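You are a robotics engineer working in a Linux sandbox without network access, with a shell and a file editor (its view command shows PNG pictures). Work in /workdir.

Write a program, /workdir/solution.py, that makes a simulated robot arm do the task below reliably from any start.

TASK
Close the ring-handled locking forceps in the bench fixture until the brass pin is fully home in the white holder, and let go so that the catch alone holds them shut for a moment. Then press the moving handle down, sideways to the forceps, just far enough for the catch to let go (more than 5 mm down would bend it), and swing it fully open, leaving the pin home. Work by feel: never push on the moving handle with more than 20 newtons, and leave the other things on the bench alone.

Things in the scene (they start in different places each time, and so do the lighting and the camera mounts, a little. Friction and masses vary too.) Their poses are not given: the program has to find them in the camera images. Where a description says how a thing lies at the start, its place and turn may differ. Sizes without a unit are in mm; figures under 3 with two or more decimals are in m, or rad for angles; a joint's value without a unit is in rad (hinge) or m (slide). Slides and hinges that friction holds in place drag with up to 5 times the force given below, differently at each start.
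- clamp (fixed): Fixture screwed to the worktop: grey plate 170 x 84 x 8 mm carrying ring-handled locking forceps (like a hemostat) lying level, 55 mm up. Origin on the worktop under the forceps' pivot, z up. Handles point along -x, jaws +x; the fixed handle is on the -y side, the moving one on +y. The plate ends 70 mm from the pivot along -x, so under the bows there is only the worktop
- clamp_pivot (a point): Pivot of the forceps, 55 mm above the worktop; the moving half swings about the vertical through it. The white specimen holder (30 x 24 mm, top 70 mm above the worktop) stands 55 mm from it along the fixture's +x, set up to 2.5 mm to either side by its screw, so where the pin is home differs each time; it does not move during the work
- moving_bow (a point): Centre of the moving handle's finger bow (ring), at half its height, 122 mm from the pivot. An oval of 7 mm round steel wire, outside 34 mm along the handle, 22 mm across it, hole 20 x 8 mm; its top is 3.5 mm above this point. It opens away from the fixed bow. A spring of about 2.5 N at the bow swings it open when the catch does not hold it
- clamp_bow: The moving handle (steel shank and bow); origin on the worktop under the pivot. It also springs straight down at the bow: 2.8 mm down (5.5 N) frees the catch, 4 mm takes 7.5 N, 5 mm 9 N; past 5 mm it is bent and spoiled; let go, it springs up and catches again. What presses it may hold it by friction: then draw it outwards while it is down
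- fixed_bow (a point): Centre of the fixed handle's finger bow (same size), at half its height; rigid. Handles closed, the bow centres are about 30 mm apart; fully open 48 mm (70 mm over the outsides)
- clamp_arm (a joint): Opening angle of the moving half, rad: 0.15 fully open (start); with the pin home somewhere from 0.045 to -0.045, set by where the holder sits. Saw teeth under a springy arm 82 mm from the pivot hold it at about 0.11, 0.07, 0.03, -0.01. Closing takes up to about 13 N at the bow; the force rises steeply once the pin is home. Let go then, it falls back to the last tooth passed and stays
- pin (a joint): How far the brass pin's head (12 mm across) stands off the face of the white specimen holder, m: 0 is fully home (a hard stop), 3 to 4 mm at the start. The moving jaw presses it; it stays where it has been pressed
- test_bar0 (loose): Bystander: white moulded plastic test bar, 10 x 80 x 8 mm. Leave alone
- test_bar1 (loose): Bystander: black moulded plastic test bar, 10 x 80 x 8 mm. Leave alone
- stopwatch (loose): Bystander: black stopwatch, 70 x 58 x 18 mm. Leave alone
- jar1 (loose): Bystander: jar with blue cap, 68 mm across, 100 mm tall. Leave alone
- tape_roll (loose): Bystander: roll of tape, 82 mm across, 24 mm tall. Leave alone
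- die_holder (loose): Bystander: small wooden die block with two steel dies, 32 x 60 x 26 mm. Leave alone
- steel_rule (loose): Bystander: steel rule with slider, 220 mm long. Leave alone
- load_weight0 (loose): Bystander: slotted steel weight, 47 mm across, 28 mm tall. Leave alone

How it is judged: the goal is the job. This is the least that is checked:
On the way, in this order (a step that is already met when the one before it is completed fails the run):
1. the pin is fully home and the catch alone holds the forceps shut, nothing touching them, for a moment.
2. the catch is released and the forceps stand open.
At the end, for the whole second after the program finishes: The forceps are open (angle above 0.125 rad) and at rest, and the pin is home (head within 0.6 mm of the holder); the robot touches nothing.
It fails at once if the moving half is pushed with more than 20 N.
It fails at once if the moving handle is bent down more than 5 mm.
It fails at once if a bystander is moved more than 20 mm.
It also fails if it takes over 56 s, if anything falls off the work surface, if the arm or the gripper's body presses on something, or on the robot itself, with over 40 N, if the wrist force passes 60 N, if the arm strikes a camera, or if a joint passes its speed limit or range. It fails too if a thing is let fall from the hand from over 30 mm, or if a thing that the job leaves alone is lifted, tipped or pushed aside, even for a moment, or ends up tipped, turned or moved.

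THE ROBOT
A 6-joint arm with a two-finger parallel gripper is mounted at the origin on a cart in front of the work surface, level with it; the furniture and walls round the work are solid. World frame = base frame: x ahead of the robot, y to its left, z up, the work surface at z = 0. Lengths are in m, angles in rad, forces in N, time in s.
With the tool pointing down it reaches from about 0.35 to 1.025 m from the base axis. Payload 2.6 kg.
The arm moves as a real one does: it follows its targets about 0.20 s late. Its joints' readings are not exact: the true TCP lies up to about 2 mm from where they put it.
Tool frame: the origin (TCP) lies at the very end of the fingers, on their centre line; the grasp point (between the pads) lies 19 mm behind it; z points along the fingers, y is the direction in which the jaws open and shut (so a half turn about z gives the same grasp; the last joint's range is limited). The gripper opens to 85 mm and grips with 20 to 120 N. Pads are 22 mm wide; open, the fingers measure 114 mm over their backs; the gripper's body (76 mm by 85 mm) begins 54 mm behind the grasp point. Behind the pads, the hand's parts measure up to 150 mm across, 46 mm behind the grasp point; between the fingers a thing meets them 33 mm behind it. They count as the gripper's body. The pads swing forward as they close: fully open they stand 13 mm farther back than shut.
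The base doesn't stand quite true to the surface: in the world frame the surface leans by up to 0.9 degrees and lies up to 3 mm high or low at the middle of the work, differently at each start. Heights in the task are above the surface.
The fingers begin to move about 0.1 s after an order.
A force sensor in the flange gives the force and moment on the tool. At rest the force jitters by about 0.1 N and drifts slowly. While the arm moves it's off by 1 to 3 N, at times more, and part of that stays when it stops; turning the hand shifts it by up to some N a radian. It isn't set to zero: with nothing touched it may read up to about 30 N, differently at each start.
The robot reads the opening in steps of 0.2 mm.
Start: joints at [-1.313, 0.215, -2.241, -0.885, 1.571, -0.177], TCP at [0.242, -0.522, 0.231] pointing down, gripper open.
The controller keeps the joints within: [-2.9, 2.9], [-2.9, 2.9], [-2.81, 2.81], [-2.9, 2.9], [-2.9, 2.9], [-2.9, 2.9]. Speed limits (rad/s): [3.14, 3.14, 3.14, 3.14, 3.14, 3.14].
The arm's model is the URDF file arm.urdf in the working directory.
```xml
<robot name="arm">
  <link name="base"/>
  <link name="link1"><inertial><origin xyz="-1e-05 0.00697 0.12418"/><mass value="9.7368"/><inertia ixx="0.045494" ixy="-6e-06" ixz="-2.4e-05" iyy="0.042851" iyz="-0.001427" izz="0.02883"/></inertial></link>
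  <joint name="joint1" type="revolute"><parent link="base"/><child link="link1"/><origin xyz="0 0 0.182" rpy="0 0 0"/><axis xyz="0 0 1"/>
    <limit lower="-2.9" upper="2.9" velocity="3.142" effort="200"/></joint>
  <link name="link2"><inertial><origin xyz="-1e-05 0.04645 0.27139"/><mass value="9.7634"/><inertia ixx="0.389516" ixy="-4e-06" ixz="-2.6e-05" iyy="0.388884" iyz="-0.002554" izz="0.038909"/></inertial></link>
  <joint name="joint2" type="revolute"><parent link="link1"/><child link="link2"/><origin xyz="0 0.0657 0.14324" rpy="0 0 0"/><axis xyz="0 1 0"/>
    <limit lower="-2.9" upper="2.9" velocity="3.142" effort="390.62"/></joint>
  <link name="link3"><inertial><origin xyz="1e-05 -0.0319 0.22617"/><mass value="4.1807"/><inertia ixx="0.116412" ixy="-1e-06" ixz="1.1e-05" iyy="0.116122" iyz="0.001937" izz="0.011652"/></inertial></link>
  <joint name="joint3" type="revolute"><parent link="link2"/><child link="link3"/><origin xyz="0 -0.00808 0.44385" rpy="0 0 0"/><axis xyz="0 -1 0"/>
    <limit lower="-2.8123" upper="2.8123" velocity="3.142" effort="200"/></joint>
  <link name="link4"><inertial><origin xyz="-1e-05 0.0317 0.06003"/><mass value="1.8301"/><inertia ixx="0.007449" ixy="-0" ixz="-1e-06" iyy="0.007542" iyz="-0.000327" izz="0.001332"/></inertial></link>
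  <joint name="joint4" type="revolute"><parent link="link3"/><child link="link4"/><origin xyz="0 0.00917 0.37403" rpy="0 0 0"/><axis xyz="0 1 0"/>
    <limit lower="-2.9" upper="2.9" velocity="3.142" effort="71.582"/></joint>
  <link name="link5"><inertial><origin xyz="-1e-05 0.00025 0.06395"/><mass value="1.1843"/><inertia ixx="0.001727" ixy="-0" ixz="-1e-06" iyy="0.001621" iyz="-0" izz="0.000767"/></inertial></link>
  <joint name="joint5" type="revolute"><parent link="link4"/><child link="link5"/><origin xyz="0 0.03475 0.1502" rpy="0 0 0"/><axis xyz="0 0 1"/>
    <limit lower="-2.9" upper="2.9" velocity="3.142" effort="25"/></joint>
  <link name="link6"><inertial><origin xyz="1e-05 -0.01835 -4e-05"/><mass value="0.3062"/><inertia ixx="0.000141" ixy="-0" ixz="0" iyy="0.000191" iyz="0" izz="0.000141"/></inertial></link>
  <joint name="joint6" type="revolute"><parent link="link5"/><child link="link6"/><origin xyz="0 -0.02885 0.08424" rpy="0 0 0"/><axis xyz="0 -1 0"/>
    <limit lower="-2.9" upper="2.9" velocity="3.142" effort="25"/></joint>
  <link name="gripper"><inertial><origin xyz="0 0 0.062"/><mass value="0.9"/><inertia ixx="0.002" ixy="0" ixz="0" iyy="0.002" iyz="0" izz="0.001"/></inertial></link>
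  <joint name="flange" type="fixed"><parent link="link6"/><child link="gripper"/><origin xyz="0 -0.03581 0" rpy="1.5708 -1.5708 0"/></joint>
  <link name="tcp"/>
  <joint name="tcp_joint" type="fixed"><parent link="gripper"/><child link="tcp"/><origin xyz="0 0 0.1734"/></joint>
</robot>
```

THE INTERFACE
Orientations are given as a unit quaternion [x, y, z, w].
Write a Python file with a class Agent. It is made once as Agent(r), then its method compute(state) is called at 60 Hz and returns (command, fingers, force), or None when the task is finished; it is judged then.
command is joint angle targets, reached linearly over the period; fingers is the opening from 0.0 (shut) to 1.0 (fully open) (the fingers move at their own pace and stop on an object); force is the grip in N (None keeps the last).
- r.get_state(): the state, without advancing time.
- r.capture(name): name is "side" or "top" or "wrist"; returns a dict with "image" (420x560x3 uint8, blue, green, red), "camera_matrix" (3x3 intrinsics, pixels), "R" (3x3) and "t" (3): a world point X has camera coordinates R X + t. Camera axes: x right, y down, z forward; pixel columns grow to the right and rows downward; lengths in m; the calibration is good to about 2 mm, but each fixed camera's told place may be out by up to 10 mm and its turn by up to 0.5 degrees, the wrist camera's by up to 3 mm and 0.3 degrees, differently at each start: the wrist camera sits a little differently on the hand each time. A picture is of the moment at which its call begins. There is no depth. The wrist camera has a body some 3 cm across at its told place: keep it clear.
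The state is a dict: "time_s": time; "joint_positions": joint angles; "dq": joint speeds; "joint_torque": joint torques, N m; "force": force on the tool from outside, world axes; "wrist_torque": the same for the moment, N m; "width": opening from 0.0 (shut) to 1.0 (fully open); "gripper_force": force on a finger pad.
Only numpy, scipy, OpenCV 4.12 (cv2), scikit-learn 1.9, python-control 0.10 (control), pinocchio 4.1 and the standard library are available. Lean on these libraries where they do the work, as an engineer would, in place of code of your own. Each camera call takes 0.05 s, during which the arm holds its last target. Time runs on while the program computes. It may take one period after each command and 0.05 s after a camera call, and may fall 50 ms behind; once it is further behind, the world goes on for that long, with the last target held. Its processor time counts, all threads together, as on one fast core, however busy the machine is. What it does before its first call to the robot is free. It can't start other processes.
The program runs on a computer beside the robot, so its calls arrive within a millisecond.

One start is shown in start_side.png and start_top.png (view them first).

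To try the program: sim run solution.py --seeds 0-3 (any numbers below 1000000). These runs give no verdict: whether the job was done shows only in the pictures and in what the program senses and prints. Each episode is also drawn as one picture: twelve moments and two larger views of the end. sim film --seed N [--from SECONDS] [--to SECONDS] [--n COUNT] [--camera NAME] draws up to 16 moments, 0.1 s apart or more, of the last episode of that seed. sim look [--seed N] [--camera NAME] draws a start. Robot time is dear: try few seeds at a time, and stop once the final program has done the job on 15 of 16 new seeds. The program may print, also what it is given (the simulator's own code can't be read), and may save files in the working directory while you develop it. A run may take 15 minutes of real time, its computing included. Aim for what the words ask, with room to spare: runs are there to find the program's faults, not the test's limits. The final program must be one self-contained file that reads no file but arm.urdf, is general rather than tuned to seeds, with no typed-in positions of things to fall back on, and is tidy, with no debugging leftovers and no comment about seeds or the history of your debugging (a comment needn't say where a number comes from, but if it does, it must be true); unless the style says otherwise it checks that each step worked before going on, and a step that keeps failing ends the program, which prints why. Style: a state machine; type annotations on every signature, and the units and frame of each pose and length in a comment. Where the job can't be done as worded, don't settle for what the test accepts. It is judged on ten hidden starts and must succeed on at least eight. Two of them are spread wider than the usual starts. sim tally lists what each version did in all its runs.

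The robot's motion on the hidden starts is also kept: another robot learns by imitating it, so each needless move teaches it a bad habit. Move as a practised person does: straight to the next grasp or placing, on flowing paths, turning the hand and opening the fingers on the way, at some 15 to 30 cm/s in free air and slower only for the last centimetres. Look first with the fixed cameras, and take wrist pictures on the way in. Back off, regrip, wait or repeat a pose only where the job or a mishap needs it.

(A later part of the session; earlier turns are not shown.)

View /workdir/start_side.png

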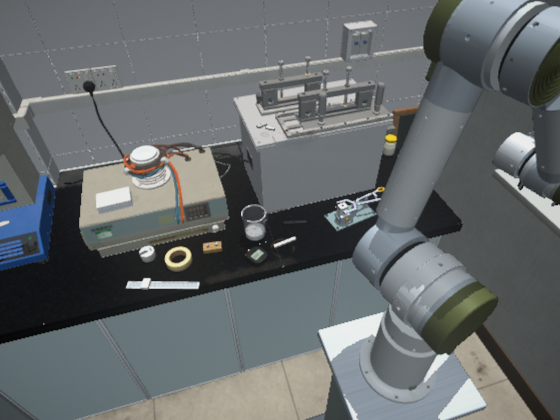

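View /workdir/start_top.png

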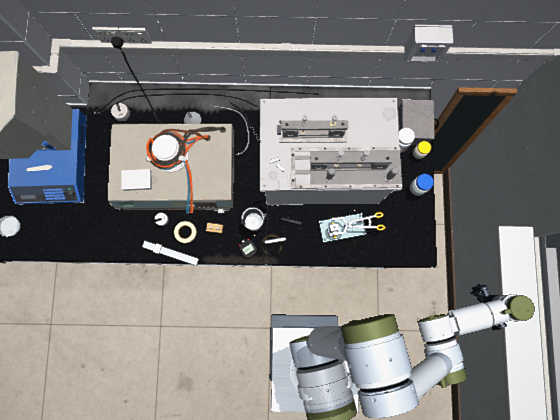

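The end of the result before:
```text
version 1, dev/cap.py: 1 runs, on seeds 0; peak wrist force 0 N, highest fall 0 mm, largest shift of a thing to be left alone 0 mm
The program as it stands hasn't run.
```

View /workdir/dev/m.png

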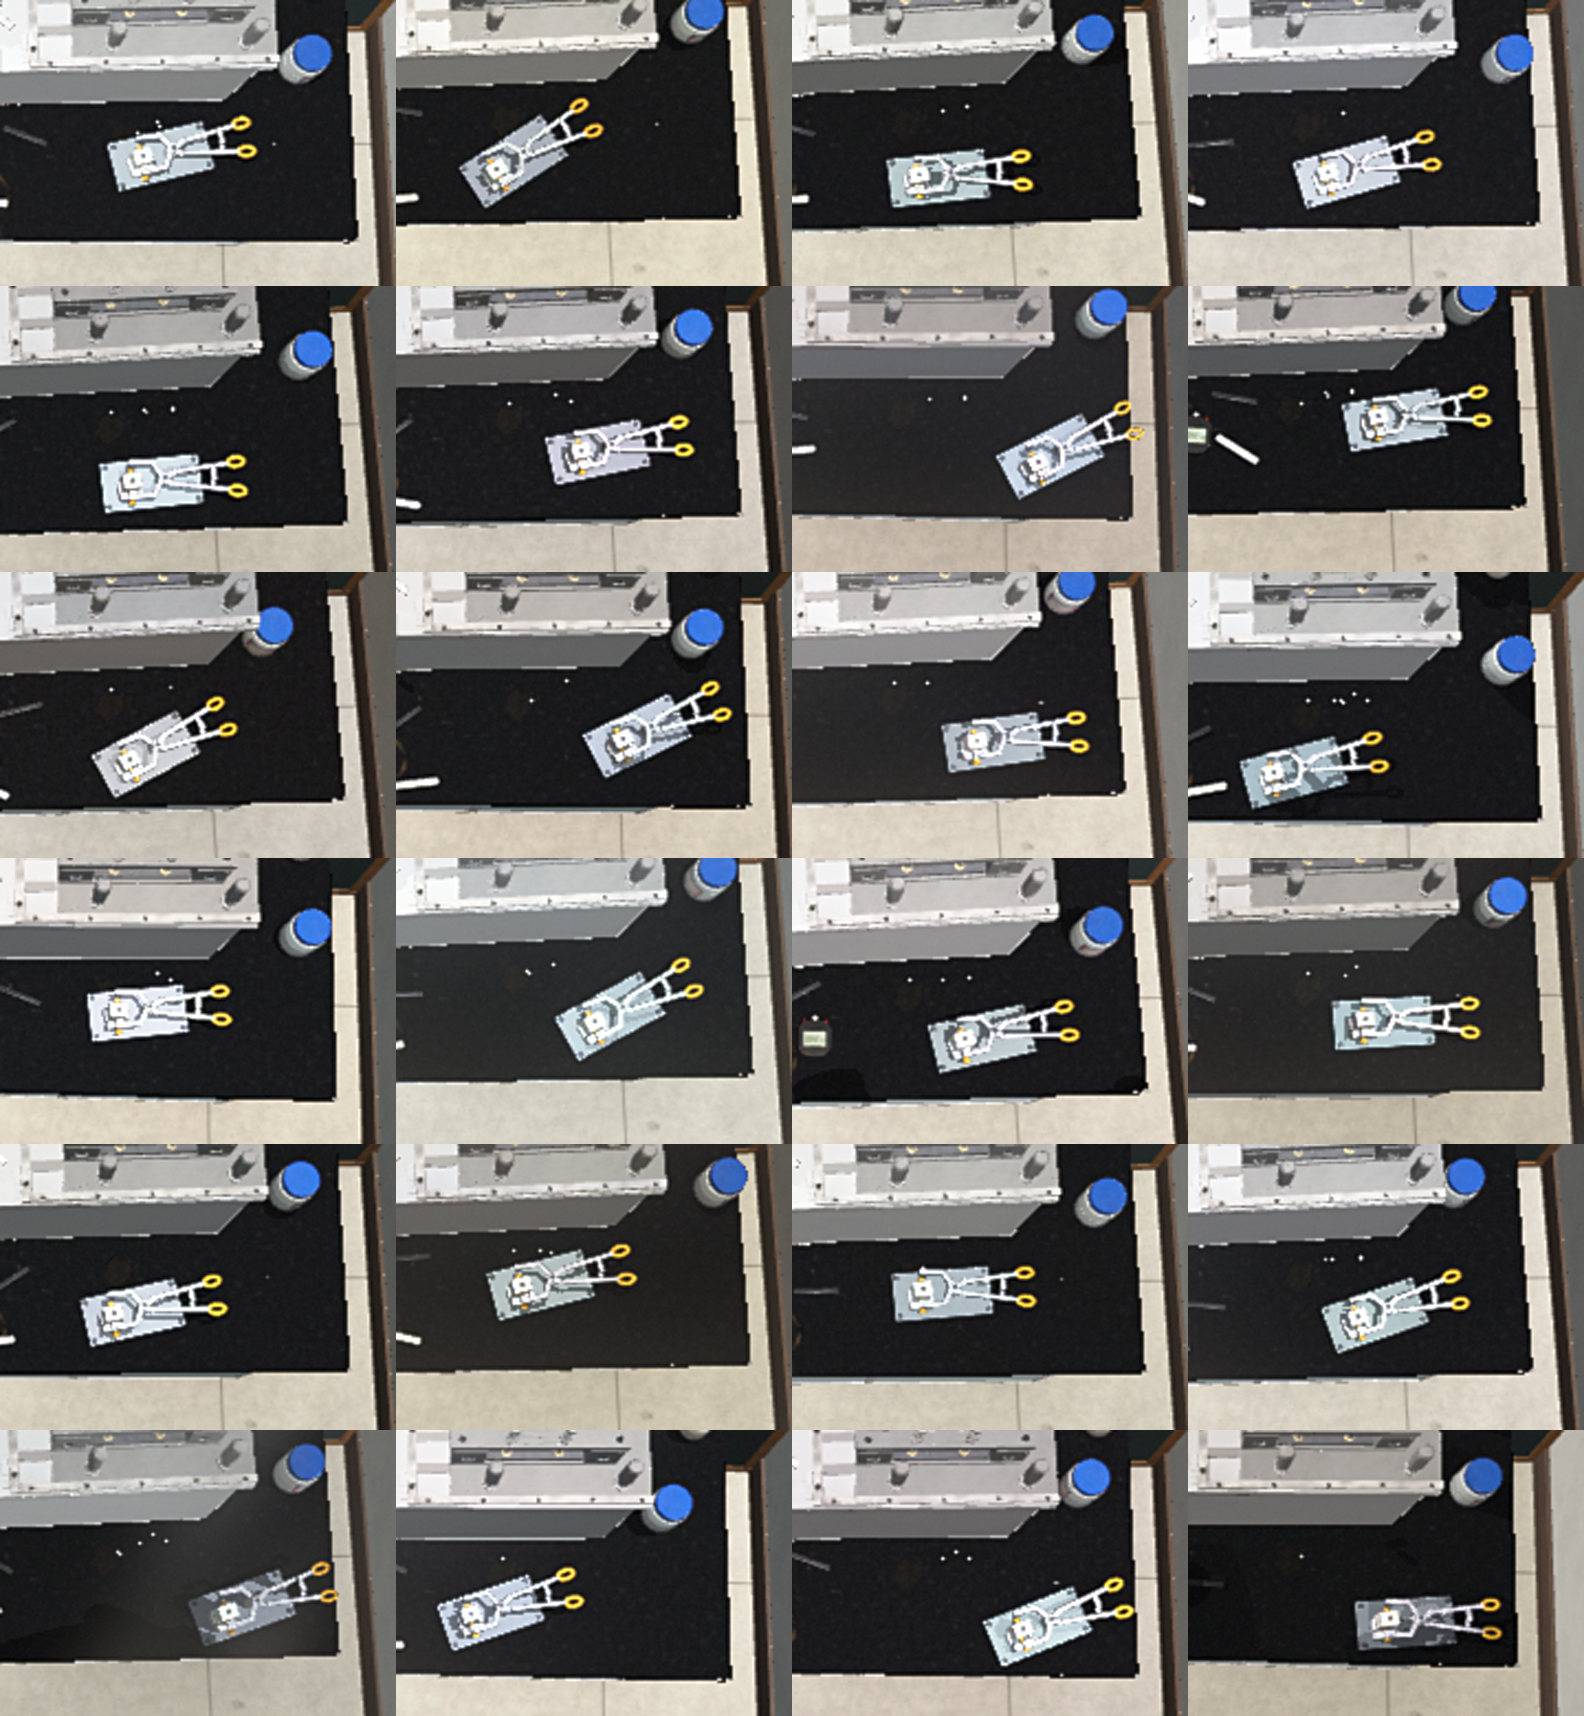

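```bash
cd /workdir; ls dev | head -40; cat > dev/g.py <<'E'
import pickle,numpy as np,cv2,pinocchio as pin
np.set_printoptions(precision=4,suppress=True)
d=pickle.load(open('dev/cap_0.pkl','rb'))
def ray(c,u,v):
    R=np.array(c['R']);return -R.T@c['t'],R.T@np.linalg.solve(c['camera_matrix'],[u,v,1])
def bp(c,u,v,z):
    o,r=ray(c,u,v);return o+r*(z-o[2])/r[2]
for p in [(266,205),(381,204),(436,266),(200,264)]: print(p,bp(d['top'],*p,0))
def tri(a,b):
    o1,r1=ray(d['top'],*a);o2,r2=ray(d['side'],*b);s=np.linalg.lstsq(np.c_[r1,-r2],o2-o1,rcond=None)[0];return o1+s[0]*r1,o2+s[1]*r2
m=pin.buildModelFromUrdf('arm.urdf');D=m.createData();pin.framesForwardKinematics(m,D,d['st']['joint_positions']);T=D.oMf[m.getFrameId('tcp')];print(T)
c=d['wrist'];R=np.array(c['R']);print(T.rotation.T@(-R.T@c['t']-T.translation),T.rotation.T@R.T)
cv2.imwrite('dev/a.png',np.hstack([cv2.resize(d['top']['image'][70:280,230:460],None,fx=4,fy=4,interpolation=cv2.INTER_CUBIC),cv2.resize(d['side']['image'][40:250,210:440],None,fx=4,fy=4,interpolation=cv2.INTER_CUBIC)]))
for s in (0,6,20,23):
    im=cv2.imread(f'dev/top_{s}.png');print(im.shape);h=cv2.cvtColor(im,cv2.COLOR_BGR2HSV)[200:260,370:440].reshape(-1,3);g=h[(h[:,1]>90)&(h[:,2]>110)];print(len(g),np.percentile(g,[5,50,95],axis=0))
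E
python3 dev/g.py
```

View /workdir/dev/a.png

```text
cap.py
cap_0.pkl
m.png
m.py
top_0.png
top_1.png
top_10.png
top_11.png
top_12.png
top_13.png
top_14.png
top_15.png
top_16.png
top_17.png
top_18.png
top_19.png
top_2.png
top_20.png
top_21.png
top_22.png
top_23.png
top_3.png
top_4.png
top_5.png
top_6.png
top_7.png
top_8.png
top_9.png
(266, 205) [0.6321 0.2001 0.    ]
(381, 204) [ 0.6353 -0.2434  0.    ]
(436, 266) [ 0.397  -0.4417  0.    ]
(200, 264) [0.4051 0.4486 0.    ]
  R =
    0.421287    -0.906927   -0.0011893
   -0.906915    -0.421287   0.00462864
 -0.00469887 -0.000871389    -0.999989
  p =  0.241961 -0.520346  0.230149

[ 0.0783  0.0045 -0.1416] [[ 0.0003 -0.9524 -0.3047]
 [ 1.      0.0003 -0.0001]
 [ 0.0002 -0.3047  0.9524]]
(420, 560, 3)
79 [[ 19.  142.6 124.6]
 [ 22.  174.  239. ]
 [ 30.  184.1 255. ]]
(420, 560, 3)
72 [[ 19.   131.25 135.1 ]
 [ 22.   166.5  237.5 ]
 [ 27.   184.   255.  ]]
(420, 560, 3)
72 [[ 17.   110.5  120.1 ]
 [ 19.   173.5  198.  ]
 [ 22.   186.45 255.  ]]
(420, 560, 3)
66 [[ 18.25 139.5  121.75]
 [ 20.   193.   208.  ]
 [ 23.   199.75 255.  ]]
```

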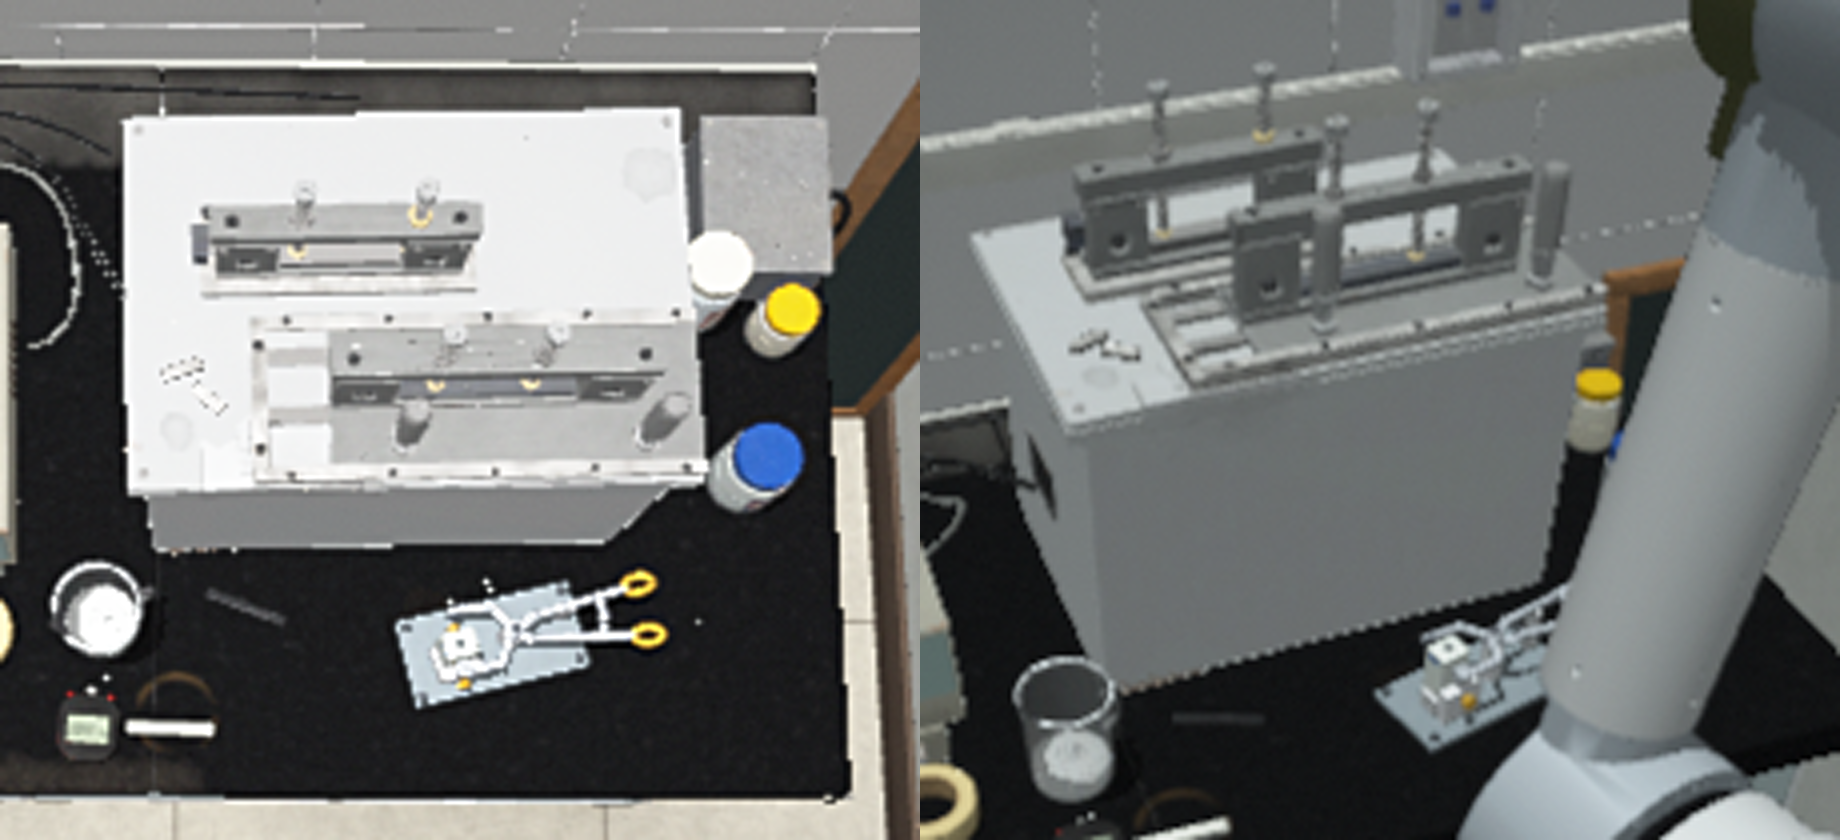

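```bash
cd /workdir; cat > dev/head.py <<'E'
"""Close the locking forceps by feel, let the catch hold them, then release and open them.

The shut fingertips push the moving bow sideways until the pin is home, let go, step on top
of the bow, press it down off the catch and draw it open.

Units are m, rad, N and s. Points are in the world (base) frame unless a comment says otherwise.
"""
from __future__ import annotations

from collections import deque
from dataclasses import dataclass
from enum import Enum, auto
from typing import Any, Callable, Generator, Optional

import cv2
import numpy as np
import pinocchio as pin
from scipy.interpolate import BPoly
from scipy.optimize import least_squares

PERIOD = 1 / 60                 # s
UP = np.array([0.0, 0.0, 1.0])  # world frame

# The forceps.
BOW_HEIGHT = 0.055              # m, bow centres above the worktop
BOW_RADIUS = 0.122              # m, pivot to bow centre
BOW_HALF_LENGTH = 0.017         # m, along the handle
BOW_HALF_WIDTH = 0.011          # m, across the handle
WIRE_RADIUS = 0.0035            # m
BOW_SPLAY = 0.123               # rad, each bow off the fixture's -x axis at opening angle 0
OPEN_ANGLE = 0.15               # rad


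@dataclass(frozen=True)
class Forceps:
    """Pose of the forceps."""

    pivot: np.ndarray  # m, world frame, at the height of the bow centres
    yaw: float         # rad, fixture +x about world z

    def fixed_bow(self) -> np.ndarray:
        """Centre of the fixed bow (m, world frame)."""
        return self.pivot - BOW_RADIUS * heading(self.yaw + BOW_SPLAY)

    def moving_bow(self, angle: float) -> np.ndarray:
        """Centre of the moving bow (m, world frame) at an opening angle (rad)."""
        return self.pivot - BOW_RADIUS * heading(self.yaw - BOW_SPLAY - angle)

    def open_bows(self) -> np.ndarray:
        """Centres of the fixed and of the fully open moving bow (2 x 3, m, world frame)."""
        return np.array([self.fixed_bow(), self.moving_bow(OPEN_ANGLE)])

    def outward(self, angle: float) -> np.ndarray:
        """Unit vector (world frame) along which the bow opens at an opening angle (rad)."""
        return heading(self.yaw - BOW_SPLAY - angle + np.pi / 2)

    def angle_of(self, point: np.ndarray) -> float:
        """Opening angle (rad) that puts the bow centre in line with a point (m, world frame)."""
        to_pivot = self.pivot - point
        return wrap(self.yaw - BOW_SPLAY - np.arctan2(to_pivot[1], to_pivot[0]))

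    @staticmethod
    def from_open_bows(fixed: np.ndarray, moving: np.ndarray) -> Forceps:
        """Pose of open forceps from their bow centres (m, world frame)."""
        across = moving - fixed
        bisector = np.arctan2(across[1], across[0]) - np.pi / 2
        reach = BOW_RADIUS * np.cos(BOW_SPLAY + OPEN_ANGLE / 2)
        return Forceps((fixed + moving) / 2 + reach * heading(bisector), bisector + OPEN_ANGLE / 2)


def heading(angle: float) -> np.ndarray:
    """Level unit vector (world frame) at an angle (rad) from +x."""
    return np.array([np.cos(angle), np.sin(angle), 0.0])


def wrap(angle: float) -> float:
    """The same angle (rad) within -pi..pi."""
    return float((angle + np.pi) % (2 * np.pi) - np.pi)


def ease(share: float) -> float:
    """Smooth step from 0 to 1."""
    share = min(max(share, 0.0), 1.0)
    return share * share * (3 - 2 * share)


# ---------------------------------------------------------------- vision

class Picture:
    """A camera picture with its calibration."""

    def __init__(self, shot: dict[str, Any]) -> None:
        self.hsv = cv2.cvtColor(shot["image"], cv2.COLOR_BGR2HSV)
        self.matrix = np.asarray(shot["camera_matrix"]) @ np.asarray(shot["R"])
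        self.centre = -np.asarray(shot["R"]).T @ np.asarray(shot["t"])  # m, world frame

    def project(self, points: np.ndarray) -> np.ndarray:
        """Pixels (n x 2) of points (n x 3, m, world frame)."""
        rays = (points - self.centre) @ self.matrix.T
        return rays[:, :2] / np.maximum(rays[:, 2:], 1e-6)

    def on_level(self, pixels: np.ndarray, height: float) -> np.ndarray:
        """Points (n x 3, m, world frame) seen at pixels (n x 2) on the level z = height (m)."""
        rays = np.linalg.solve(self.matrix, np.c_[pixels, np.ones(len(pixels))].T).T
        return self.centre + rays * (height - self.centre[2]) / rays[:, 2:]

    def brightness(self, points: np.ndarray) -> np.ndarray:
        """Brightness (0..255) seen at points (n x 3, m, world frame)."""
        pixels = self.project(points).astype(np.float32)[None]
        return cv2.remap(self.hsv, pixels, None, cv2.INTER_LINEAR)[0, :, 2].astype(float)

    def gold(self) -> np.ndarray:
        """Mask of the pixels that have the colour of the bows."""
        return cv2.inRange(self.hsv, (13, 90, 70), (35, 255, 255))


def likeness(picture: Picture, forceps: Forceps) -> float:
    """Contrast (0..1) of two bright shanks running from the bows towards the pivot."""
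    shares = np.linspace(0.17, 0.42, 10)[:, None]
    contrasts = []
    for bow, side in zip(forceps.open_bows(), (-1, 1)):
        shank = bow + shares * (forceps.pivot - bow)
        aside = side * forceps.outward(0.0)
        on = np.max([picture.brightness(shank + off * aside) for off in (-0.006, -0.003, 0.0, 0.003)], axis=0)
        beside = picture.brightness(shank + 0.014 * aside)
        contrasts.append(np.median((on - beside) / (on + beside + 30)))
    return float(min(contrasts))


def find_forceps(picture: Picture) -> Optional[Forceps]:
    """Rough pose from a fixed camera: two gold blobs of bow size and spacing, with shanks."""
    _, _, stats, centroids = cv2.connectedComponentsWithStats(picture.gold())
    blobs = []
    for centroid, pixels in zip(centroids[1:], stats[1:, cv2.CC_STAT_AREA]):
        here, right, below = picture.on_level(centroid + np.array([[0, 0], [1, 0], [0, 1]]), BOW_HEIGHT)
        area = pixels * np.linalg.norm(right - here) * np.linalg.norm(below - here)  # m^2
        if 1.5e-4 < area < 1.2e-3:
            blobs.append(here)
    poses = [Forceps.from_open_bows(fixed, moving) for fixed in blobs for moving in blobs
             if 0.039 < np.linalg.norm(moving - fixed) < 0.057]
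    scores = [likeness(picture, pose) for pose in poses]
    return poses[int(np.argmax(scores))] if scores and max(scores) > 0.15 else None


# ---------------------------------------------------------------- arm

class Arm:
    """Kinematics of the arm."""

    def __init__(self) -> None:
        self.model = pin.buildModelFromUrdf("arm.urdf")
        self.data = self.model.createData()
        self.frame = self.model.getFrameId("tcp")

    def pose(self, joints: np.ndarray) -> pin.SE3:
        """Tool pose (m, world frame) at joint angles (rad)."""
        pin.framesForwardKinematics(self.model, self.data, joints)
        return self.data.oMf[self.frame].copy()

    def solve(self, position: np.ndarray, yaw: float, near: np.ndarray) -> np.ndarray:
        """Joint angles (rad) with the tool down at a position (m, world frame), its x axis at a yaw (rad)."""
        rotation = np.column_stack([heading(yaw), heading(yaw - np.pi / 2), -UP])
        joints = near.copy()
        for _ in range(30):
            pose = self.pose(joints)
            error = np.r_[position - pose.translation, pin.log3(rotation @ pose.rotation.T)]
            if np.linalg.norm(error) < 1e-6:
                break
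            jacobian = pin.computeFrameJacobian(self.model, self.data, joints, self.frame, pin.LOCAL_WORLD_ALIGNED)
            joints += np.clip(np.linalg.solve(jacobian, error), -0.3, 0.3)
        return joints
E
cat > dev/t1.py <<'E'
import sys,pickle,time;sys.path.insert(0,'dev')
from head import *
np.set_printoptions(precision=3,suppress=True)
d=pickle.load(open('dev/cap_0.pkl','rb'));A=Arm()
for s in range(24):
    c=dict(d['top']);c['image']=cv2.imread(f'dev/top_{s}.png');t=time.time();P=Picture(c);f=find_forceps(P);t=time.time()-t
    print(s,f.pivot,round(np.degrees(f.yaw)),f.fixed_bow(),round(likeness(P,f),2),round(t,3),A.solve(f.moving_bow(.4),f.yaw+np.pi/2-.1,d['st']['joint_positions']))
E
python3 dev/t1.py
```

```text
0 [ 0.539 -0.147  0.055] -257 [ 0.581 -0.261  0.055] 0.74 0.005 [-0.662  0.699 -2.338 -1.466  1.571  2.351]
1 [ 0.536 -0.069  0.055] -239 [ 0.611 -0.165  0.055] 0.75 0.003 [-0.52   0.7   -2.33  -1.459  1.571  2.18 ]
2 [ 0.497 -0.12   0.055] -264 [ 0.524 -0.239  0.055] 0.77 0.002 [-0.68   0.695 -2.515 -1.639  1.571  2.455]
3 [ 0.508 -0.142  0.055] -253 [ 0.557 -0.253  0.055] 0.7 0.004 [-0.684  0.693 -2.398 -1.521  1.571  2.264]
4 [ 0.464 -0.13   0.055] -264 [ 0.492 -0.249  0.055] 0.77 0.003 [-0.741  0.705 -2.579 -1.713  1.571  2.397]
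5 [ 0.516 -0.216  0.055] -256 [ 0.559 -0.33   0.055] 0.74 0.003 [-0.78   0.706 -2.29  -1.425  1.571  2.222]
6 [ 0.515 -0.31   0.055] -243 [ 0.583 -0.411  0.055] 0.68 0.003 [-0.857  0.758 -2.058 -1.245  1.571  1.917]
7 [ 0.575 -0.228  0.055] -261 [ 0.609 -0.345  0.055] 0.78 0.003 [-0.733  0.732 -2.157 -1.319  1.571  2.343]
8 [ 0.496 -0.118  0.055] -241 [ 0.566 -0.217  0.055] 0.77 0.003 [-0.64   0.694 -2.394 -1.517  1.571  2.105]
9 [ 0.525 -0.284  0.055] -244 [ 0.593 -0.385  0.055] 0.77 0.002 [-0.819  0.751 -2.085 -1.265  1.571  1.96 ]
10 [ 0.51  -0.214  0.055] -262 [ 0.542 -0.332  0.055] 0.71 0.003 [-0.794  0.699 -2.338 -1.466  1.571  2.306]
11 [ 0.461 -0.051  0.055] -255 [ 0.508 -0.164  0.055] 0.76 0.002 [-0.595  0.718 -2.626 -1.773  1.571  2.377]
12 [ 0.535 -0.106  0.055] -264 [ 0.564 -0.225  0.055] 0.77 0.003 [-0.613  0.692 -2.434 -1.555  1.571  2.516]
13 [ 0.538 -0.237  0.055] -242 [ 0.608 -0.337  0.055] 0.68 0.002 [-0.751  0.74  -2.126 -1.295  1.571  2.   ]
14 [ 0.495 -0.197  0.055] -257 [ 0.537 -0.311  0.055] 0.73 0.003 [-0.782  0.695 -2.371 -1.495  1.571  2.233]
15 [ 0.522 -0.208  0.055] 92 [ 0.542 -0.328  0.055] 0.69 0.003 [-0.778  0.697 -2.354 -1.481  1.571  2.421]
16 [ 0.516 -0.097  0.055] -258 [ 0.556 -0.212  0.055] 0.76 0.004 [-0.613  0.692 -2.459 -1.58   1.571  2.415]
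17 [ 0.565 -0.121  0.055] -256 [ 0.608 -0.235  0.055] 0.69 0.004 [-0.597  0.704 -2.3   -1.433  1.571  2.404]
18 [ 0.547 -0.128  0.055] -266 [ 0.571 -0.247  0.055] 0.75 0.003 [-0.635  0.694 -2.392 -1.515  1.571  2.53 ]
19 [ 0.511 -0.19   0.055] -251 [ 0.565 -0.299  0.055] 0.73 0.003 [-0.741  0.703 -2.31  -1.442  1.571  2.162]
20 [ 0.501 -0.283  0.055] -251 [ 0.554 -0.393  0.055] 0.61 0.003 [-0.864  0.727 -2.18  -1.336  1.571  2.053]
21 [ 0.493 -0.03   0.055] -252 [ 0.545 -0.14   0.055] 0.72 0.003 [-0.517  0.699 -2.549 -1.677  1.571  2.411]
22 [ 0.468 -0.288  0.055] -248 [ 0.527 -0.395  0.055] 0.75 0.004 [-0.904  0.717 -2.225 -1.372  1.571  1.956]
23 [ 0.467 -0.241  0.055] -265 [ 0.493 -0.36   0.055] 0.77 0.003 [-0.889  0.693 -2.401 -1.523  1.571  2.259]
```

```bash
cd /workdir; cat dev/head.py - > dev/x1.py <<'E'
import pickle
class Agent:
    def __init__(s,r):
        s.r=r;s.A=Arm();s.g=s.run();s.log=[];s.shots=[]
    def compute(s,st):
        s.st=st;s.log.append(st)
        return next(s.g,None)
    def run(s):
        top=s.r.capture('top');f=find_forceps(Picture(top));q=np.array(s.st['joint_positions']);T=s.A.pose(q)
        p0=T.translation;y0=np.arctan2(T.rotation[1,0],T.rotation[0,0]);y1=y0+wrap(f.yaw-0.15+np.pi/2-y0)
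        e=f.moving_bow(.15)+0.030*f.outward(.15)+0.035*UP
        a=np.r_[e[:2],p0[2]]
        B=BPoly(np.array([p0,(p0+a)/2,a,a-0.05*UP,e])[:,None,:],[0,1])
        for i in range(200):
            u=ease(i/170);q=s.A.solve(B(u),y0+(y1-y0)*ease(i/130),q)
            if i in (70,85,100,115,130,145,199): s.shots.append(s.r.capture('wrist'))
            yield q,1.0,20
        for i in range(70): yield q,0.0,20
        s.shots.append(s.r.capture('wrist'))
        pickle.dump((top,s.shots,s.log),open('/workdir/dev/x1.pkl','wb'))
E
sim run dev/x1.py --seeds 0; python3 -c "
import pickle,cv2,numpy as np
t,s,l=pickle.load(open('dev/x1.pkl','rb'));i=[x['image'] for x in s]+[t['image']]
cv2.imwrite('dev/a.png',np.vstack([np.hstack(i[k*3:k*3+3]) for k in range(3)]))
for x in l[::8]:print(round(x['time_s'],2),x['force'].round(2),round(x['width'],3))"
```

View /workdir/dev/a.png

```text
seed 0: ran (6.25 s)
  peaks (forces smoothed over 0.04 s; joint_speed as a share of its limit): {'wrist_N': 1.26, 'joint_speed': 0.58}
seed 0 drawn, picture: /workdir/pics/film_2_0.png
1 run
0.0 [ 2.59  4.6  -7.69] 0.999
0.18 [ 2.64  4.72 -7.65] 0.999
0.32 [ 1.7   3.53 -7.07] 0.999
0.45 [ 2.31  4.01 -7.66] 0.999
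0.58 [ 1.35  4.15 -8.66] 0.999
0.72 [ 2.98  3.37 -8.23] 0.999
0.85 [ 4.88  2.33 -7.64] 0.999
0.98 [ 4.89  2.28 -8.73] 0.999
1.12 [ 5.59  2.73 -7.89] 0.999
1.3 [ 7.24  1.53 -7.64] 0.999
1.43 [ 7.97 -1.17 -7.83] 0.999
1.62 [ 9.02 -0.4  -7.42] 0.999
1.75 [ 8.26 -1.65 -8.34] 0.999
1.93 [ 9.21 -3.24 -7.79] 0.999
2.07 [ 8.06 -5.21 -7.93] 0.999
2.25 [ 7.46 -5.25 -7.81] 0.999
2.38 [ 7.02 -5.93 -8.02] 0.999
2.57 [ 7.53 -6.35 -7.51] 0.999
2.7 [ 7.18 -5.77 -8.43] 0.999
2.88 [ 7.42 -6.6  -7.71] 0.999
3.02 [ 6.98 -7.2  -7.33] 0.999
3.15 [ 7.48 -6.54 -8.42] 0.999
3.28 [ 7.2  -6.25 -7.68] 0.999
3.42 [ 7.11 -6.27 -7.65] 0.999
3.55 [ 7.01 -6.21 -7.45] 0.999
3.73 [ 7.   -6.07 -7.81] 0.999
3.87 [ 6.99 -6.33 -7.87] 0.961
4.0 [ 6.71 -6.03 -7.78] 0.748
4.13 [ 7.05 -6.38 -7.38] 0.514
4.27 [ 6.97 -6.06 -7.65] 0.268
4.4 [ 6.82 -6.05 -7.49] 0.025
4.53 [ 6.87 -5.99 -7.89] 0.0
4.67 [ 6.98 -6.33 -7.83] 0.0
4.8 [ 7.12 -6.   -7.75] 0.0
```

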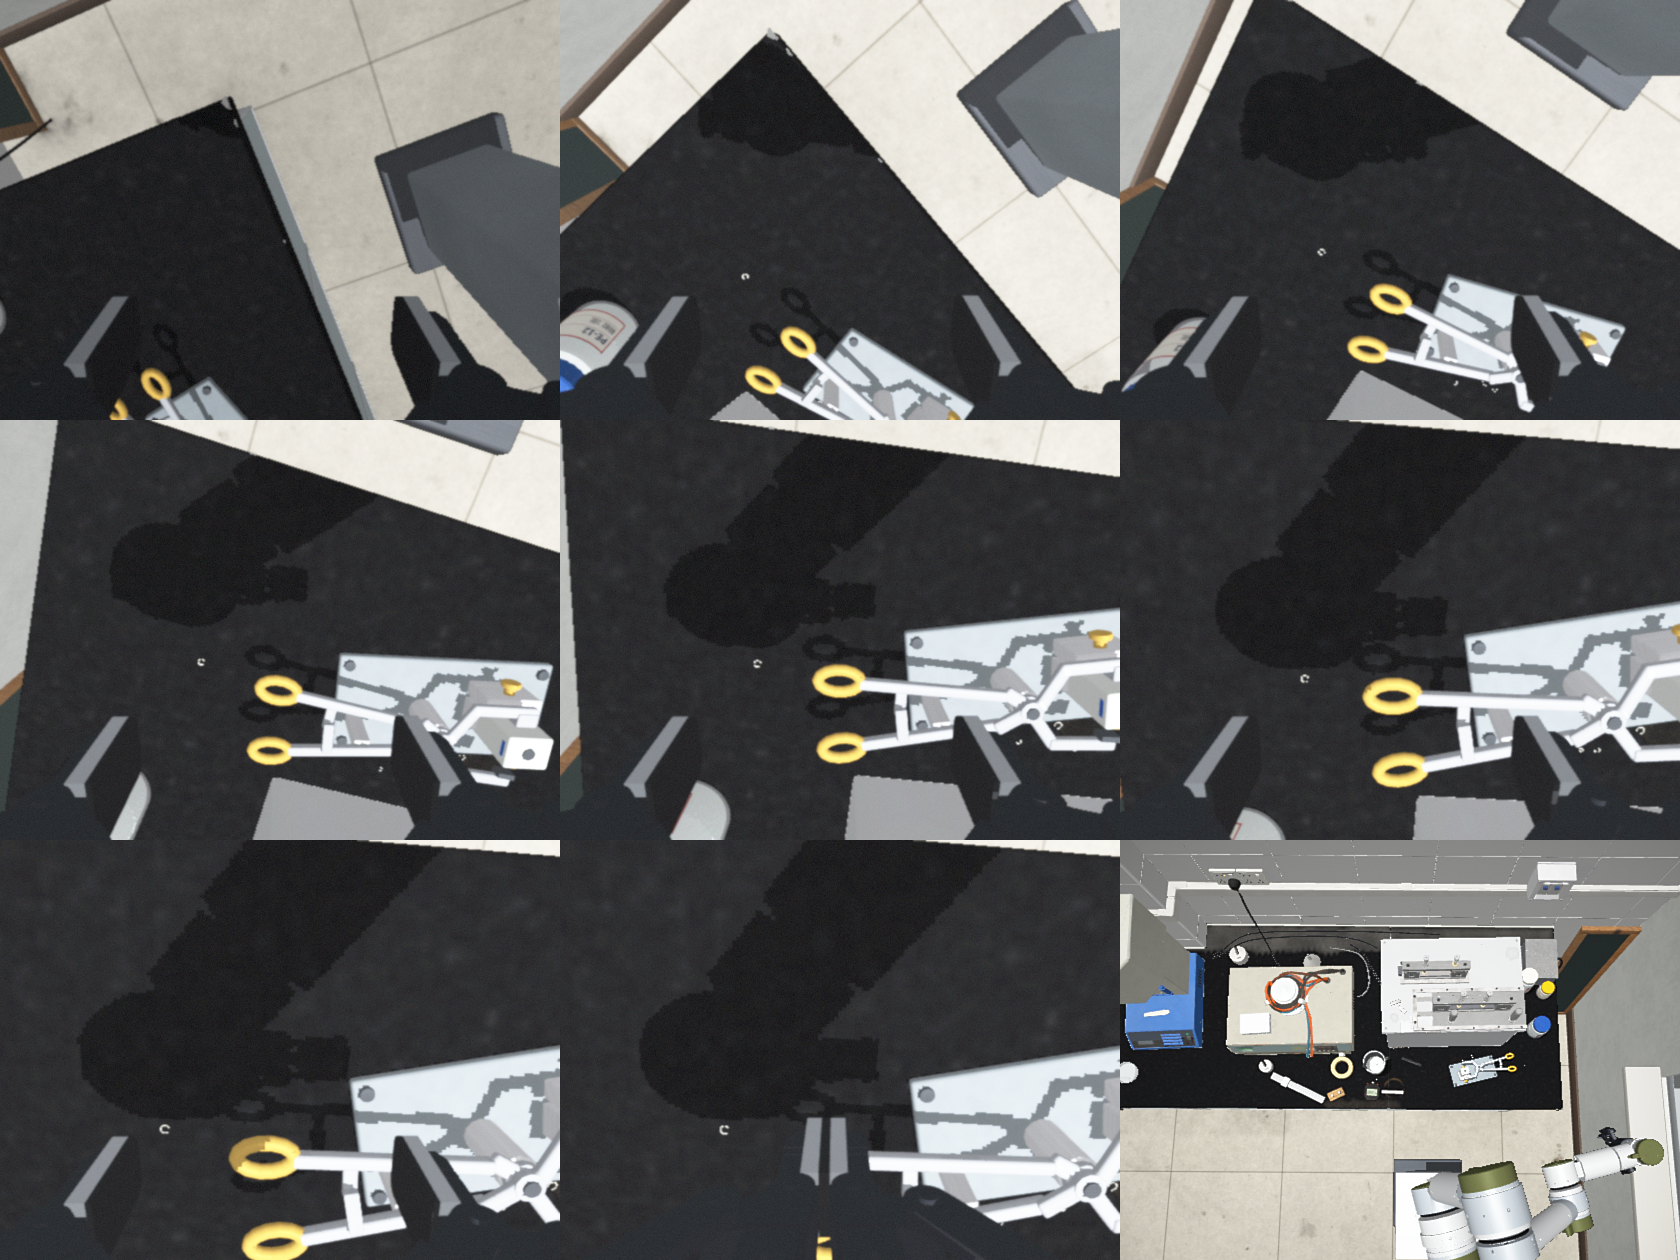

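```bash
cd /workdir; python3 - <<'E'
s=open('dev/head.py').read()
new='''def find_bows(picture: Picture, expected: Forceps) -> Optional[np.ndarray]:
    """Pixels (2 x 2) of the fixed and the moving bow's centres in a wrist picture, if both show whole."""
    mask = cv2.morphologyEx(picture.gold(), cv2.MORPH_CLOSE, np.ones((3, 3), np.uint8))
    middle = expected.open_bows().mean(axis=0)
    rings = []
    for contour in cv2.findContours(mask, cv2.RETR_EXTERNAL, cv2.CHAIN_APPROX_NONE)[0]:
        if len(contour) < 40 or contour.min() < 1 or np.any(contour[:, 0] > np.array(mask.shape[::-1]) - 2):
            continue
        outline = picture.on_level(cv2.convexHull(contour)[:, 0], expected.pivot[2])[:, :2]
        outline = (1000 * (outline - middle[:2])).astype(np.float32)  # mm from the middle, world axes
        width, length = sorted(cv2.minAreaRect(outline)[1])           # mm
        if not (19 < width < 26 and 29 < length < 38):
            continue
        moments = cv2.moments(outline)
        centre = middle + np.array([moments["m10"], moments["m01"], 0.0]) / moments["m00"] / 1000
        if np.linalg.norm(centre - middle) < 0.075:
            rings.append(centre)
    if len(rings) != 2:
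        return None
    rings = np.array(rings)
    return picture.project(rings[np.argsort(rings @ expected.outward(0.0))])


def fit_forceps(sightings: list[tuple[Picture, np.ndarray]], guess: Forceps) -> Forceps:
    """Pose of the open forceps that best explains the bow pixels in the wrist pictures."""

    def residuals(pose: np.ndarray) -> np.ndarray:
        bows = Forceps(pose[:3], pose[3]).open_bows()
        misses = [(picture.project(bows) - pixels).ravel() for picture, pixels in sightings]
        return np.r_[np.concatenate(misses), (pose[2] - BOW_HEIGHT) / 0.002]

    pose = least_squares(residuals, np.r_[guess.pivot, guess.yaw], method="lm").x
    return Forceps(pose[:3], pose[3])


# ---------------------------------------------------------------- arm
'''
s=s.replace('# ---------------------------------------------------------------- arm\n',new)
open('dev/head.py','w').write(s)
E
cat > dev/t2.py <<'E'
import sys,pickle,time;sys.path.insert(0,'dev')
from head import *
np.set_printoptions(precision=4,suppress=True)
t,s,l=pickle.load(open('dev/x1.pkl','rb'));f=find_forceps(Picture(t));print(f.open_bows(),f.yaw);S=[]
for x in s:
    t0=time.time();P=Picture(x);b=find_bows(P,f)
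    if b is None: print(None);continue
    S.append((P,b));f=fit_forceps(S,f);w=P.on_level(b,.055);print(w.ravel(),np.linalg.norm(w[0]-w[1]).round(4),f.moving_bow(.15),round(f.yaw,3),round(time.time()-t0,3))
E
python3 dev/t2.py
cat dev/head.py - > dev/x2.py <<'E'
import pickle,os
class Agent:
    def __init__(s,r):
        s.r=r;s.A=Arm();s.g=s.run();s.log=[];s.shots=[];s.ph=0;s.p=np.zeros(3);s.w=1.
    def compute(s,st):
        s.st=st;s.tip=s.A.pose(st['joint_positions']).translation;s.log.append(np.r_[st['time_s'],s.ph,s.tip,s.p,st['force'],st['wrist_torque']])
        return next(s.g,None)
    def go(s,p):
        s.p=p;s.q=s.A.solve(p,s.y,s.q);return s.q,s.w,30
    def lin(s,p,T):
        a=s.p.copy();n=int(T*60)
        for i in range(n): yield s.go(a+(p-a)*ease((i+1)/n))
    def F(s,n=3): return np.mean([l[8:11] for l in s.log[-n:]],0)
    def shot(s): s.shots.append(s.r.capture('wrist'));return s.shots[-1]
    def run(s):
        top=s.r.capture('top');f=find_forceps(Picture(top));s.q=np.array(s.st['joint_positions']);T=s.A.pose(s.q)
        p0=T.translation;y0=np.arctan2(T.rotation[1,0],T.rotation[0,0]);y1=y0+wrap(f.yaw-0.15+np.pi/2-y0)
        e=f.moving_bow(.15)+0.030*f.outward(.15)+0.035*UP
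        a=np.r_[e[:2],p0[2]];S=[]
        B=BPoly(np.array([p0,(p0+a)/2,a,a-0.05*UP,e])[:,None,:],[0,1])
        for i in range(170):
            s.y=y0+(y1-y0)*ease(i/130)
            if i in (100,115,130,145):
                P=Picture(s.shot());b=find_bows(P,f)
                if b is not None: S.append((P,b));f=fit_forceps(S,f)
            yield s.go(B(ease(i/170)))
        s.w=0.;n=heading(s.y)
        side=lambda a:f.moving_bow(a)+0.011*f.outward(a)+0.011*n-0.008*UP
        yield from s.lin(side(.2),1.0);yield from s.lin(s.p,.6);F0=s.F(15);s.ph=1;a=.2
        while a>-.1 and (s.F()-F0)@n<15.5:
            a-=(0.004 if (s.F()-F0)@n<8 else 0.002)/.122/60;yield s.go(side(a))
        s.ph=2;yield from s.lin(s.p,.6);s.shot();s.ph=3;ah=a
        while a<ah+.1:
            a+=0.006/.122/60;yield s.go(side(a))
        yield from s.lin(s.p,.5);s.shot();s.ph=4
        yield from s.lin(s.p+0.02*UP,.5);a=ah+.03;top_=lambda a,z:f.moving_bow(a)+0.007*f.outward(a)+z*UP
        z=.012;yield from s.lin(top_(a,z),.5);yield from s.lin(s.p,.6);F0=s.F(15);s.ph=5
        while z>-.008 and (s.F()-F0)[2]<6.3:
            z-=.003/60;yield s.go(top_(a,z))
        s.ph=6;yield from s.lin(s.p,.6);s.shot();s.ph=7
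        while a<.17:
            a+=.01/.122/60;yield s.go(top_(a,z))
        yield from s.lin(s.p,.3);s.shot();s.ph=8
        yield from s.lin(s.p+.06*UP,1);s.w=1.
        yield from s.lin(f.pivot+0.055*heading(f.yaw)-.03*n+.06*UP,1.5);yield from s.lin(s.p,.3);s.shot()
        k=len([x for x in os.listdir('/workdir/dev') if x.startswith('x2_')])
        pickle.dump((s.shots,np.array(s.log),f.pivot,f.yaw,n),open(f'/workdir/dev/x2_{k}.pkl','wb'))
E
sim run dev/x2.py --seeds 4; python3 -c "import matplotlib;print(matplotlib.__version__)"
```

```text
[[ 0.5808 -0.2614  0.055 ]
 [ 0.5334 -0.2688  0.055 ]] -4.484018523228079
None
[ 0.5826 -0.2564  0.055   0.5343 -0.2648  0.055 ] 0.049 [ 0.5345 -0.2648  0.0553] -4.467 0.003
[ 0.5825 -0.2572  0.055   0.5344 -0.2656  0.055 ] 0.0489 [ 0.5341 -0.2655  0.0561] -4.467 0.002
[ 0.5826 -0.2578  0.055   0.5344 -0.2662  0.055 ] 0.0489 [ 0.5336 -0.2661  0.0571] -4.466 0.002
[ 0.5824 -0.2581  0.055   0.5344 -0.2665  0.055 ] 0.0487 [ 0.5333 -0.2664  0.0576] -4.466 0.002
[ 0.5824 -0.2582  0.055   0.5344 -0.2665  0.055 ] 0.0488 [ 0.5331 -0.2665  0.0578] -4.466 0.002
None
None
seed 4: ran (33.25 s)
  peaks (forces smoothed over 0.04 s; joint_speed as a share of its limit): {'wrist_N': 16.26, 'joint_speed': 0.58}
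seed 4 drawn, picture: /workdir/pics/film_3_4.png
1 run
3.11.2
```

```bash
cd /workdir; ls dev/x2_*; cat > dev/p2.py <<'E'
import sys,pickle;sys.path.insert(0,'dev')
from head import *
import matplotlib;matplotlib.use('Agg');import matplotlib.pyplot as plt
sh,L,pv,yaw,n=pickle.load(open(sys.argv[1],'rb'));f=Forceps(pv,yaw);print(pv)
i=np.argmax(L[:,1]==1);F=L[:,8:11]-L[i-15:i,8:11].mean(0);t=L[:,0];m=t>t[i]-1.5;m&=L[:,1]<8;tt=np.cross(UP,n)
x=((L[:,2:5]-f.moving_bow(0))@n)*1e3;xc=((L[:,5:8]-f.moving_bow(0))@n)*1e3
fig,a=plt.subplots(2,2,figsize=(16,10));a=a.ravel()
a[0].plot(t[m],(F@n)[m],t[m],F[m,2],t[m],(F@tt)[m]);a[2].plot(t[m],x[m],t[m],xc[m],t[m],(L[m,4]-pv[2])*1e3,t[m],(L[m,7]-pv[2])*1e3)
for p in (1,2,3): k=L[:,1]==p;a[1].plot(x[k]-22,(F@n)[k],'.-',ms=2)
for p in (5,6,7): k=L[:,1]==p;a[3].plot((L[k,4]-pv[2])*1e3,F[k,2],'.-',ms=2)
for b in a:b.grid()
plt.tight_layout();plt.savefig('dev/a.png',dpi=90)
i=[s['image'] for s in sh[-6:]];cv2.imwrite('dev/b.png',np.vstack([np.hstack(i[:3]),np.hstack(i[3:])]))
E
python3 dev/p2.py dev/x2_0.pkl
```

View /workdir/dev/a.png

View /workdir/dev/b.png

```text
dev/x2_0.pkl
[ 0.46738555 -0.14707247  0.05719741]
```

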